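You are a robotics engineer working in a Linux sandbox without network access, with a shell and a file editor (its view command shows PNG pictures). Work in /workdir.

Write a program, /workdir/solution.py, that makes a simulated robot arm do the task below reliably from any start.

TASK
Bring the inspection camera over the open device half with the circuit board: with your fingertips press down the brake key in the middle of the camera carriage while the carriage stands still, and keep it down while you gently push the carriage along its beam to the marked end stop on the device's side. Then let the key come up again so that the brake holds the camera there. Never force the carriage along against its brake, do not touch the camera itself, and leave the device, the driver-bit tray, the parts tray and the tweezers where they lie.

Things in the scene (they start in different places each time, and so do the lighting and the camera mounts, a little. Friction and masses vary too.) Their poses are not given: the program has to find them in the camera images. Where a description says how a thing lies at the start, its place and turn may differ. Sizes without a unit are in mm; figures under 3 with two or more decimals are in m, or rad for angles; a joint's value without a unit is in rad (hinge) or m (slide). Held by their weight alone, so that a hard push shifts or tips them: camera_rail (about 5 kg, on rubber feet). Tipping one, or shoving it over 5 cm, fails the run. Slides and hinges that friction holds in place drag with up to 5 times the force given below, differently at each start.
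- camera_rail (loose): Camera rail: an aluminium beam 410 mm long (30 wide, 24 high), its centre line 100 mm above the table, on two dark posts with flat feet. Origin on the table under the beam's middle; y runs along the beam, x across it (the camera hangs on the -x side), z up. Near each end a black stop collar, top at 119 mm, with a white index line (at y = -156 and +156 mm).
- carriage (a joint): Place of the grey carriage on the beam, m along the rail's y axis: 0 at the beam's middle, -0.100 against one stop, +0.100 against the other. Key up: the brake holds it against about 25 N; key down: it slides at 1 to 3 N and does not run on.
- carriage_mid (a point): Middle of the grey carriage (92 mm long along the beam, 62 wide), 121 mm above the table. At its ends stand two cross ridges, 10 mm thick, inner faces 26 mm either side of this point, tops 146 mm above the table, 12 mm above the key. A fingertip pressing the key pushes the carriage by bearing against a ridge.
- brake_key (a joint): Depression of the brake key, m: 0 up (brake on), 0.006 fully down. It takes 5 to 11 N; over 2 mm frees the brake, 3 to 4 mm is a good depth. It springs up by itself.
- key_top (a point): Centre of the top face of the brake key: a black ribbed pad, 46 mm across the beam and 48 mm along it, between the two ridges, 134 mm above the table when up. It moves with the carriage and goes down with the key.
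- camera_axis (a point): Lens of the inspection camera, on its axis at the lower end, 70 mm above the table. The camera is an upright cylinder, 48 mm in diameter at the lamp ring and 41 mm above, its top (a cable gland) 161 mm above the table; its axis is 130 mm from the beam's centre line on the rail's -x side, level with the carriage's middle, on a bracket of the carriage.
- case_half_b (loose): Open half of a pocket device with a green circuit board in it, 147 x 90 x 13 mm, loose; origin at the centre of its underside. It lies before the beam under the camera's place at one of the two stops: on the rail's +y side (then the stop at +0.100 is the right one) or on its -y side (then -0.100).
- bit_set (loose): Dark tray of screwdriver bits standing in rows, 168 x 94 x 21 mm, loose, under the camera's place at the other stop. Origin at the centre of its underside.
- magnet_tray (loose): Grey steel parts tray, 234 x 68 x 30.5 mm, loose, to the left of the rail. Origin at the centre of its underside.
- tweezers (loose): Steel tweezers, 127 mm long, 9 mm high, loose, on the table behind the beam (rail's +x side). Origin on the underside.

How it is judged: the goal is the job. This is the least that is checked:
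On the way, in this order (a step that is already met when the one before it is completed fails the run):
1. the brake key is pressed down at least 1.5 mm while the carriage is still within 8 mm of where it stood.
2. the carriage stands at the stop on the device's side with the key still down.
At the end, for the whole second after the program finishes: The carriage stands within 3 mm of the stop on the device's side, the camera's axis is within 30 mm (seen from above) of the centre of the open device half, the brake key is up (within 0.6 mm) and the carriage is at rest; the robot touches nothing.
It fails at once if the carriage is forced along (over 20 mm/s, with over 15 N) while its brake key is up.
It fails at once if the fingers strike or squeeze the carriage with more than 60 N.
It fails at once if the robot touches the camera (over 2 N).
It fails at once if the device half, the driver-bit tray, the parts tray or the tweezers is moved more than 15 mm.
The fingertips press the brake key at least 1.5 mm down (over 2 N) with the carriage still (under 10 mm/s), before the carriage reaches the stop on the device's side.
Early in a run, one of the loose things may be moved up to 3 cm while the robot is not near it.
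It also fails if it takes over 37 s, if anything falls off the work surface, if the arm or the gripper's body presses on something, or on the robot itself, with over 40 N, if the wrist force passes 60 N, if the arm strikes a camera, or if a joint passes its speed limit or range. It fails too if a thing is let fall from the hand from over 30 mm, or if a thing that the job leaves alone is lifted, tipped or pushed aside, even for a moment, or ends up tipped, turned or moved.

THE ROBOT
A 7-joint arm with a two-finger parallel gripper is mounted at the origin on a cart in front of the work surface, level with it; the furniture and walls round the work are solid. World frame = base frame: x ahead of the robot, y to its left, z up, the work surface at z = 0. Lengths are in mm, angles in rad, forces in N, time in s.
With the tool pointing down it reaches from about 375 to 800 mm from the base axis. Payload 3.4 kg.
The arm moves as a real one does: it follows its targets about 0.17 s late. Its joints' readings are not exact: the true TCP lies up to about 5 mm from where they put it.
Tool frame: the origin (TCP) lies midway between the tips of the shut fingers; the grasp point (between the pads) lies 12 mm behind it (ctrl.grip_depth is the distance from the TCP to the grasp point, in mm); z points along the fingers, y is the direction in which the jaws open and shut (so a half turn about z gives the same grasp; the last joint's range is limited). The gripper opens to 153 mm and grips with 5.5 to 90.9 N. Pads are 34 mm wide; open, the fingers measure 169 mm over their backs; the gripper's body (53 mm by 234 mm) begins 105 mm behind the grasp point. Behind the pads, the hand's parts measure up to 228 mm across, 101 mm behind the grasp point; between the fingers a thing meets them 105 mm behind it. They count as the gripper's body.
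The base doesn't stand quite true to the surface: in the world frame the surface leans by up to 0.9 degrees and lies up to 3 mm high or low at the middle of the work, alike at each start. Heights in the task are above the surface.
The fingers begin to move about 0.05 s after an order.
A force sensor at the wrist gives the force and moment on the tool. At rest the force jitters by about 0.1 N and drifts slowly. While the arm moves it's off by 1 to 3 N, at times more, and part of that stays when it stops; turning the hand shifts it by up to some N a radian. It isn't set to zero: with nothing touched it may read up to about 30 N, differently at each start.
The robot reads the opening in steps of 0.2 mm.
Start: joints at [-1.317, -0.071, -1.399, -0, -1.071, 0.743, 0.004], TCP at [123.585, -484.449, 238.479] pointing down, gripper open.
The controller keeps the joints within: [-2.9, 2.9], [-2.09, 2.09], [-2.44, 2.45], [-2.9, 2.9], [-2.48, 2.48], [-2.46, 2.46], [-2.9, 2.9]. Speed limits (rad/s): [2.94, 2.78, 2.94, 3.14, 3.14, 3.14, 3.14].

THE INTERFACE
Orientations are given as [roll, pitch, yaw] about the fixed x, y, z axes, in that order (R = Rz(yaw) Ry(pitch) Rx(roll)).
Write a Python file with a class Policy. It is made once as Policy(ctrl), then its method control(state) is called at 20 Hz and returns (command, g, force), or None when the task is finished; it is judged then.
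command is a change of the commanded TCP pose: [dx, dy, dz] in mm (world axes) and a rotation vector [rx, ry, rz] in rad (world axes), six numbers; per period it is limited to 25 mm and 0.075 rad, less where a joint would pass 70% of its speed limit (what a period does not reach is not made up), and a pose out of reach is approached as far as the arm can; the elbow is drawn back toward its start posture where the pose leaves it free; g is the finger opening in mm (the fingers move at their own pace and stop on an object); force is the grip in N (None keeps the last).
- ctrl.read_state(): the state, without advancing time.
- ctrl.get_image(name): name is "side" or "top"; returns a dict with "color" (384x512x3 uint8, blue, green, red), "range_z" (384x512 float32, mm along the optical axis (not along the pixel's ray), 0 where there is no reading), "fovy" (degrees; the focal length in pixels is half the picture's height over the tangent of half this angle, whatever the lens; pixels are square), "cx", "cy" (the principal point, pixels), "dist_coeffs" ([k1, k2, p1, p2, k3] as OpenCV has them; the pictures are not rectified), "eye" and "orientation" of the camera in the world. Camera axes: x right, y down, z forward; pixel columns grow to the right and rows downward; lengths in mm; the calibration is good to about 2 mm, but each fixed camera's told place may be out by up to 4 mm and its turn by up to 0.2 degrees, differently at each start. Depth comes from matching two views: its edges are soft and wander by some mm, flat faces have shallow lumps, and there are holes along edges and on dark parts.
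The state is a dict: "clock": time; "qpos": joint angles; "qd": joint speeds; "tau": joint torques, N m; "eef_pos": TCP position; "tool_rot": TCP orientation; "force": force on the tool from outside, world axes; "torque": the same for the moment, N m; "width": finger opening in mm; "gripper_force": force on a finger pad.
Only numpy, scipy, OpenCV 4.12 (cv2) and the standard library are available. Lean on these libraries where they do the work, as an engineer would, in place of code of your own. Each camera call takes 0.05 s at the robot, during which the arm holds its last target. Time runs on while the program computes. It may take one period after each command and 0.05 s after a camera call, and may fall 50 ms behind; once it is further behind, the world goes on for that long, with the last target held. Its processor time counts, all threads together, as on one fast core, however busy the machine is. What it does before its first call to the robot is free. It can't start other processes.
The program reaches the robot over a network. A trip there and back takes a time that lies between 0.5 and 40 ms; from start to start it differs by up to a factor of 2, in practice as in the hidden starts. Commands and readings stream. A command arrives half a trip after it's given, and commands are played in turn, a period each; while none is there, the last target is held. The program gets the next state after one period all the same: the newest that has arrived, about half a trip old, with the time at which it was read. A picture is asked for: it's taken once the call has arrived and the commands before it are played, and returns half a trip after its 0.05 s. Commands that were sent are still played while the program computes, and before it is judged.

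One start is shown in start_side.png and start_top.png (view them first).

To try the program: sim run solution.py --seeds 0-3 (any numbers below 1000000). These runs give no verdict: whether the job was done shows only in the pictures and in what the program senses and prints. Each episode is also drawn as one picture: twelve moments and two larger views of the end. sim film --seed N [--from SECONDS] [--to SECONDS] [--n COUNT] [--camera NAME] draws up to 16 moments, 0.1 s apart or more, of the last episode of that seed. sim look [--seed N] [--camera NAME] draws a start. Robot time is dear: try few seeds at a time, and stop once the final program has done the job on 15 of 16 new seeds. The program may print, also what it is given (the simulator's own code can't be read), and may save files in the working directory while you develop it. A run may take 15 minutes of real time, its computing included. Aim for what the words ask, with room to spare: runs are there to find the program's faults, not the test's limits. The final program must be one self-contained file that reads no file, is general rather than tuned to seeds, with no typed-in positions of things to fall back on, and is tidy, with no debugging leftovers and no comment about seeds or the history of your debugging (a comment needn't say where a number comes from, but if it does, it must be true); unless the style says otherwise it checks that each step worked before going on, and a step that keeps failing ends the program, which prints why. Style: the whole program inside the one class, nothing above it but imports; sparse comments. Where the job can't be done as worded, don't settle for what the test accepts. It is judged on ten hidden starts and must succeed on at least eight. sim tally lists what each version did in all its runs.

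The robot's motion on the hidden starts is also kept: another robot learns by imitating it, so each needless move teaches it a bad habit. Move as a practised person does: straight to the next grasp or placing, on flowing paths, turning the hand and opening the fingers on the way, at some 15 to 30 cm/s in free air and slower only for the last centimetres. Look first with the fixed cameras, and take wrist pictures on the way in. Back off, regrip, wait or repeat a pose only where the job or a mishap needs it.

View /workdir/start_side.png

View /workdir/start_top.png

```bash
cd /workdir; ls -la; sim --help; sim run --help; sim look --help; sim film --help; python3 -c "import numpy, scipy, cv2; print(numpy.__version__, scipy.__version__, cv2.__version__)"; python3 -c "import matplotlib"; nproc
```

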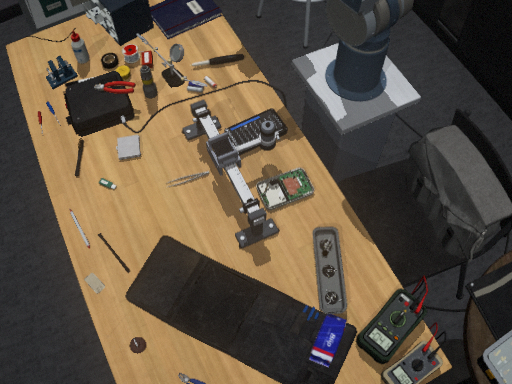

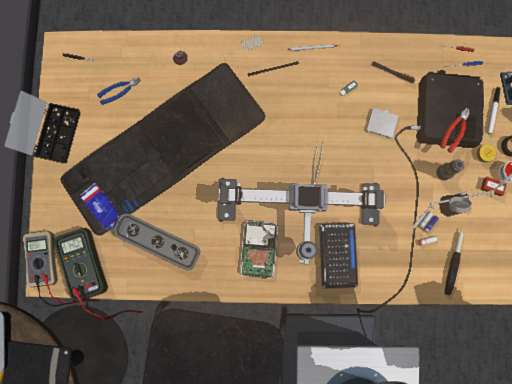

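```text
total 632
drwxr-xr-x  3 agent agent   4096 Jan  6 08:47 .
drwxr-xr-x 23 root  root    4096 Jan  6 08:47 ..
drwxr-xr-x  2 agent agent   4096 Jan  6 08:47 pics
-rw-r--r--  1 agent agent 344810 Jan  1  1970 start_side.png
-rw-r--r--  1 agent agent 284427 Jan  1  1970 start_top.png
usage: sim [-h] {run,look,film,tally} ...

positional arguments:
  {run,look,film,tally}

options:
  -h, --help            show this help message and exit
usage: sim run [-h] [--seeds SEEDS] [--film] program

positional arguments:
  program

options:
  -h, --help     show this help message and exit
  --seeds SEEDS
  --film
usage: sim look [-h] [--seed SEED] [--camera CAMERA]

options:
  -h, --help       show this help message and exit
  --seed SEED
  --camera CAMERA
usage: sim film [-h] [--seed SEED] [--from START] [--to STOP] [--n N]
                [--camera CAMERA]

options:
  -h, --help       show this help message and exit
  --seed SEED
  --from START
  --to STOP
  --n N
  --camera CAMERA
2.3.5 1.16.1 4.12.0
4
Traceback (most recent call last):
  File "<string>", line 1, in <module>
    import matplotlib
ModuleNotFoundError: No module named 'matplotlib'
```

```bash
cd /workdir; mkdir -p data; cat > cap.py <<'E'
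import numpy as np, pickle, time, os
class Policy:
    def __init__(s, ctrl):
        s.c=ctrl
        d={'state':ctrl.read_state(),'imgs':[]}
        for n in ('top','side','top','side'):
            d['imgs'].append((n,ctrl.get_image(n)))
        k=len(os.listdir('/workdir/data'))
        pickle.dump(d,open('/workdir/data/cap%02d_%d.pkl'%(k,os.getpid()),'wb'))
        print(k,d['state'],[a for a in dir(ctrl) if a[0]!='_'],ctrl.grip_depth)
        for n,i in d['imgs'][:2]: print(n,{k:v for k,v in i.items() if k not in('color','range_z')})
    def control(s,st): return None
E
sim run cap.py --seeds 0-7; ls data pics
```

```text
seed 0: ran (1.56 s)
  peaks (forces smoothed over 0.04 s; joint_speed as a share of its limit): {'wrist_N': 0.03, 'joint_speed': 0.0}
  printed:
    1 {'clock': 0.0, 'qpos': array([-1.31731869e+00, -7.04845616e-02, -1.39859304e+00,  7.68384923e-05,
           -1.07124371e+00,  7.42750599e-01,  3.72371600e-03]), 'qd': array([-7.53245485e-04, -2.50928319e-04,  5.04757393e-06, -2.32784682e-04,
            1.31231783e-05,  1.17542545e-03, -1.53018939e-04]), 'tau': array([ 4.71017403e-01, -3.73615594e+01,  4.33207026e+01, -1.64692326e+00,
            3.26800811e+00,  5.84906186e-03,  1.09095508e-02]), 'eef_pos': array([ 123.59422719, -484.37445095,  238.31027582]), 'tool_rot': array([ 3.14151997e+00, -5.10408400e-04,  1.82056875e+00]), 'force': array([ 3.1143487 ,  5.96642356, -9.99252448]), 'torque': array([ 0.20005245, -0.20419242, -0.06268694]), 'gripper_force': 0.0, 'width': 152.88} ['MotionError', 'get_image', 'grip_depth', 'read_state'] 11.5
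    top {'fovy': 39.6482866518076, 'cx': 254.42443417015411, 'cy': 198.48415598840177, 'dist_coeffs': array([-0.11013832,  0.        ,  0.        ,  0.        ,  0.        ]), 'eye': array([ 389.56323758,  300.67062905, 1407.94828608]), 'orientation': array([-3.02317014, -0.01246461, -1.56666334])}
    side {'fovy': 40.00449797449565, 'cx': 247.46996179051257, 'cy': 196.13665100699572, 'dist_coeffs': array([-0.1998476,  0.       ,  0.       ,  0.       ,  0.       ]), 'eye': array([ 776.96860206,  872.79263298, 1244.29964529]), 'orientation': array([-2.61178530e+00,  1.32638550e-03,  2.75248148e+00])}
seed 1: ran (1.53 s)
  peaks (forces smoothed over 0.04 s; joint_speed as a share of its limit): {'wrist_N': 0.03, 'joint_speed': 0.0}
  printed:
    0 {'clock': 0.0, 'qpos': array([-1.31730348e+00, -7.04706245e-02, -1.39861425e+00,  6.17008397e-05,
           -1.07123941e+00,  7.42790825e-01,  3.69365679e-03]), 'qd': array([-6.46647781e-04,  1.97916818e-05,  1.39582166e-03,  3.97842106e-04,
            1.04627366e-04,  6.22100146e-04,  5.58253932e-05]), 'tau': array([ 4.72600958e-01, -3.73497763e+01,  4.33263672e+01, -1.63289674e+00,
            3.27850439e+00,  1.03746169e-02,  1.07250584e-02]), 'eef_pos': array([ 123.58894661, -484.3531183 ,  238.29281747]), 'tool_rot': array([ 3.14153491e+00, -5.81426728e-04,  1.82061037e+00]), 'force': array([ 0.88315206, -5.70176528, -2.5770799 ]), 'torque': array([-0.06715789, -0.01584933, -0.01506814]), 'gripper_force': 0.0, 'width': 152.88} ['MotionError', 'get_image', 'grip_depth', 'read_state'] 11.5
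    top {'fovy': 39.6482866518076, 'cx': 254.42443417015411, 'cy': 198.48415598840177, 'dist_coeffs': array([-0.11013832,  0.        ,  0.        ,  0.        ,  0.        ]), 'eye': array([ 391.78779404,  289.19550359, 1405.15172951]), 'orientation': array([-3.04758208, -0.01650843, -1.58999635])}
    side {'fovy': 40.00449797449565, 'cx': 247.46996179051257, 'cy': 196.13665100699572, 'dist_coeffs': array([-0.1998476,  0.       ,  0.       ,  0.       ,  0.       ]), 'eye': array([ 794.69769587,  878.22954012, 1267.05037763]), 'orientation': array([-2.61313315e+00,  5.42656745e-04,  2.73542103e+00])}
seed 2: ran (1.55 s)
  peaks (forces smoothed over 0.04 s; joint_speed as a share of its limit): {'wrist_N': 0.03, 'joint_speed': 0.0}
  printed:
    2 {'clock': 0.0, 'qpos': array([-1.31728301e+00, -7.04701039e-02, -1.39860447e+00,  7.54203279e-05,
           -1.07125596e+00,  7.42803025e-01,  3.70379184e-03]), 'qd': array([ 4.30134859e-04,  3.10639727e-04,  1.04561851e-03, -7.64222758e-04,
            1.46390407e-05,  2.50148756e-04, -1.69509060e-04]), 'tau': array([ 4.70804831e-01, -3.73605919e+01,  4.33087564e+01, -1.64705179e+00,
            3.27123623e+00,  6.64876747e-03, -1.83578862e-03]), 'eef_pos': array([ 123.60309871, -484.34033483,  238.2959771 ]), 'tool_rot': array([ 3.14152167e+00, -6.00962162e-04,  1.82062401e+00]), 'force': array([-0.23302484, -2.16138173, -8.57898687]), 'torque': array([-0.0009017 ,  0.13541643, -0.03625896]), 'gripper_force': 0.0, 'width': 152.88} ['MotionError', 'get_image', 'grip_depth', 'read_state'] 11.5
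    top {'fovy': 39.6482866518076, 'cx': 254.42443417015411, 'cy': 198.48415598840177, 'dist_coeffs': array([-0.11013832,  0.        ,  0.        ,  0.        ,  0.        ]), 'eye': array([ 376.54340325,  282.90509816, 1431.98914798]), 'orientation': array([-3.02758136, -0.00472064, -1.59974788])}
    side {'fovy': 40.00449797449565, 'cx': 247.46996179051257, 'cy': 196.13665100699572, 'dist_coeffs': array([-0.1998476,  0.       ,  0.       ,  0.       ,  0.       ]), 'eye': array([ 799.17689873,  871.890222  , 1261.80936826]), 'orientation': array([-2.63318722,  0.00712304,  2.72813915])}
seed 3: ran (1.54 s)
  peaks (forces smoothed over 0.04 s; joint_speed as a share of its limit): {'wrist_N': 0.03, 'joint_speed': 0.0}
  printed:
    3 {'clock': 0.0, 'qpos': array([-1.31729776e+00, -7.04728403e-02, -1.39861966e+00,  7.36920742e-05,
           -1.07121894e+00,  7.42782812e-01,  3.70858727e-03]), 'qd': array([ 4.96254156e-05,  4.54509558e-04,  4.64906860e-04, -5.94496859e-04,
           -3.38529886e-04, -3.74766578e-04, -2.64571646e-04]), 'tau': array([ 4.82767799e-01, -3.73555601e+01,  4.33149082e+01, -1.65781278e+00,
            3.27092989e+00,  1.34880033e-02,  1.31842521e-02]), 'eef_pos': array([ 123.60011632, -484.36157242,  238.2928923 ]), 'tool_rot': array([ 3.14152318e+00, -5.56182191e-04,  1.82060405e+00]), 'force': array([2.82038054, 0.00337272, 0.29212602]), 'torque': array([-0.00139821, -0.04150503, -0.03105721]), 'gripper_force': 0.0, 'width': 152.88} ['MotionError', 'get_image', 'grip_depth', 'read_state'] 11.5
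    top {'fovy': 39.6482866518076, 'cx': 254.42443417015411, 'cy': 198.48415598840177, 'dist_coeffs': array([-0.11013832,  0.        ,  0.        ,  0.        ,  0.        ]), 'eye': array([ 391.98453838,  282.30537264, 1427.19689832]), 'orientation': array([-3.0402891 , -0.00536226, -1.58332087])}
    side {'fovy': 40.00449797449565, 'cx': 247.46996179051257, 'cy': 196.13665100699572, 'dist_coeffs': array([-0.1998476,  0.       ,  0.       ,  0.       ,  0.       ]), 'eye': array([ 776.75192372,  868.50372311, 1258.3901956 ]), 'orientation': array([-2.64070823, -0.01592478,  2.78809076])}
seed 4: ran (1.55 s)
  peaks (forces smoothed over 0.04 s; joint_speed as a share of its limit): {'wrist_N': 0.03, 'joint_speed': 0.0}
  printed:
    4 {'clock': 0.0, 'qpos': array([-1.31729990e+00, -7.04699842e-02, -1.39860877e+00,  8.58862106e-05,
           -1.07123624e+00,  7.42781775e-01,  3.67558561e-03]), 'qd': array([-2.35044858e-04, -2.72738751e-04,  2.74102716e-04, -6.08634911e-05,
           -5.89497573e-05, -7.72489685e-05, -2.66461694e-04]), 'tau': array([ 4.75033418e-01, -3.73701280e+01,  4.33106023e+01, -1.64489090e+00,
            3.26556959e+00,  2.21610443e-02, -4.69025516e-03]), 'eef_pos': array([ 123.60382161, -484.35647927,  238.29540742]), 'tool_rot': array([ 3.14151136e+00, -5.64443204e-04,  1.82063785e+00]), 'force': array([-7.03597778, -0.6018593 , -2.12058426]), 'torque': array([ 0.01321675,  0.2214816 , -0.04358174]), 'gripper_force': 0.0, 'width': 152.88} ['MotionError', 'get_image', 'grip_depth', 'read_state'] 11.5
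    top {'fovy': 39.6482866518076, 'cx': 254.42443417015411, 'cy': 198.48415598840177, 'dist_coeffs': array([-0.11013832,  0.        ,  0.        ,  0.        ,  0.        ]), 'eye': array([ 393.54531857,  287.66634422, 1402.62366878]), 'orientation': array([-3.02068584, -0.01562383, -1.60215915])}
    side {'fovy': 40.00449797449565, 'cx': 247.46996179051257, 'cy': 196.13665100699572, 'dist_coeffs': array([-0.1998476,  0.       ,  0.       ,  0.       ,  0.       ]), 'eye': array([ 783.81206077,  880.19419569, 1267.63277742]), 'orientation': array([-2.61351525, -0.01942859,  2.81158511])}
seed 5: ran (1.55 s)
  peaks (forces smoothed over 0.04 s; joint_speed as a share of its limit): {'wrist_N': 0.03, 'joint_speed': 0.0}
  printed:
    5 {'clock': 0.0, 'qpos': array([-1.31729662e+00, -7.04861096e-02, -1.39861272e+00,  5.05005249e-05,
           -1.07123335e+00,  7.42762666e-01,  3.67097953e-03]), 'qd': array([-3.81827619e-04, -5.95203184e-04,  8.30435567e-04, -2.44148376e-04,
           -1.72115433e-05, -8.50618878e-04, -6.89105767e-04]), 'tau': array([ 4.79948141e-01, -3.73729900e+01,  4.33214017e+01, -1.66323650e+00,
            3.26344329e+00,  3.72244134e-03,  1.57180761e-02]), 'eef_pos': array([ 123.59079413, -484.36828981,  238.30202827]), 'tool_rot': array([ 3.14154558e+00, -5.30148720e-04,  1.82063722e+00]), 'force': array([ 1.35726099, -7.01477746, -1.37451503]), 'torque': array([-0.3875017 , -0.11592973,  0.23313174]), 'gripper_force': 0.0, 'width': 152.88} ['MotionError', 'get_image', 'grip_depth', 'read_state'] 11.5
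    top {'fovy': 39.6482866518076, 'cx': 254.42443417015411, 'cy': 198.48415598840177, 'dist_coeffs': array([-0.11013832,  0.        ,  0.        ,  0.        ,  0.        ]), 'eye': array([ 367.59787168,  288.51999024, 1432.26810843]), 'orientation': array([-3.01563185, -0.01198539, -1.58915701])}
    side {'fovy': 40.00449797449565, 'cx': 247.46996179051257, 'cy': 196.13665100699572, 'dist_coeffs': array([-0.1998476,  0.       ,  0.       ,  0.       ,  0.       ]), 'eye': array([ 806.61885212,  868.07340518, 1251.81924552]), 'orientation': array([-2.63075909,  0.00656154,  2.6851058 ])}
seed 6: ran (1.53 s)
  peaks (forces smoothed over 0.04 s; joint_speed as a share of its limit): {'wrist_N': 0.03, 'joint_speed': 0.0}
  printed:
    6 {'clock': 0.0, 'qpos': array([-1.31732006e+00, -7.04886075e-02, -1.39861327e+00,  6.71678146e-05,
           -1.07126101e+00,  7.42800400e-01,  3.69729206e-03]), 'qd': array([ 2.37750723e-05, -3.29805213e-04,  3.76141650e-04, -6.94381251e-06,
           -1.90161879e-04, -1.21785497e-04, -1.97427658e-04]), 'tau': array([ 4.85026101e-01, -3.73503869e+01,  4.33212055e+01, -1.64480948e+00,
            3.25823662e+00,  1.26886530e-02,  2.49829298e-03]), 'eef_pos': array([ 123.58041707, -484.34262436,  238.30025289]), 'tool_rot': array([ 3.14152965e+00, -5.93655872e-04,  1.82059148e+00]), 'force': array([-3.10647285,  7.94596205,  0.88292983]), 'torque': array([0.22589288, 0.06439975, 0.21666849]), 'gripper_force': 0.0, 'width': 152.88} ['MotionError', 'get_image', 'grip_depth', 'read_state'] 11.5
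    top {'fovy': 39.6482866518076, 'cx': 254.42443417015411, 'cy': 198.48415598840177, 'dist_coeffs': array([-0.11013832,  0.        ,  0.        ,  0.        ,  0.        ]), 'eye': array([ 376.25812818,  269.29219317, 1431.85852867]), 'orientation': array([-3.03094119, -0.00722149, -1.54778643])}
    side {'fovy': 40.00449797449565, 'cx': 247.46996179051257, 'cy': 196.13665100699572, 'dist_coeffs': array([-0.1998476,  0.       ,  0.       ,  0.       ,  0.       ]), 'eye': array([ 780.83804419,  866.09061229, 1266.98142185]), 'orientation': array([-2.64640269, -0.00317002,  2.74366434])}
seed 7: ran (1.55 s)
  peaks (forces smoothed over 0.04 s; joint_speed as a share of its limit): {'wrist_N': 0.03, 'joint_speed': 0.0}
  printed:
    7 {'clock': 0.0, 'qpos': array([-1.31731448e+00, -7.04694655e-02, -1.39861651e+00,  4.46603751e-05,
           -1.07123612e+00,  7.42767591e-01,  3.69649268e-03]), 'qd': array([ 8.71777323e-06,  1.14960756e-04,  1.20697846e-03, -6.50559214e-04,
           -6.99064885e-05,  3.53960527e-04, -5.39442011e-04]), 'tau': array([ 4.95195257e-01, -3.73687624e+01,  4.33016083e+01, -1.63390541e+00,
            3.26470323e+00, -6.81902502e-03,  1.17755874e-02]), 'eef_pos': array([ 123.57793863, -484.36560876,  238.29153522]), 'tool_rot': array([ 3.14155136e+00, -5.58253699e-04,  1.82059243e+00]), 'force': array([ 1.67117069, -5.579415  ,  0.61551433]), 'torque': array([-0.13220169, -0.02647608,  0.0625069 ]), 'gripper_force': 0.0, 'width': 152.88} ['MotionError', 'get_image', 'grip_depth', 'read_state'] 11.5
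    top {'fovy': 39.6482866518076, 'cx': 254.42443417015411, 'cy': 198.48415598840177, 'dist_coeffs': array([-0.11013832,  0.        ,  0.        ,  0.        ,  0.        ]), 'eye': array([ 393.57639842,  299.1380605 , 1401.23558963]), 'orientation': array([-3.04196114, -0.03616875, -1.58712215])}
    side {'fovy': 40.00449797449565, 'cx': 247.46996179051257, 'cy': 196.13665100699572, 'dist_coeffs': array([-0.1998476,  0.       ,  0.       ,  0.       ,  0.       ]), 'eye': array([ 779.19698711,  852.59142042, 1237.52613745]), 'orientation': array([-2.62471924, -0.01467256,  2.76940109])}
8 run
data:
cap00_871.pkl
cap01_872.pkl
cap02_875.pkl
cap03_873.pkl
cap04_908.pkl
cap05_911.pkl
cap06_914.pkl
cap07_917.pkl

pics:
```

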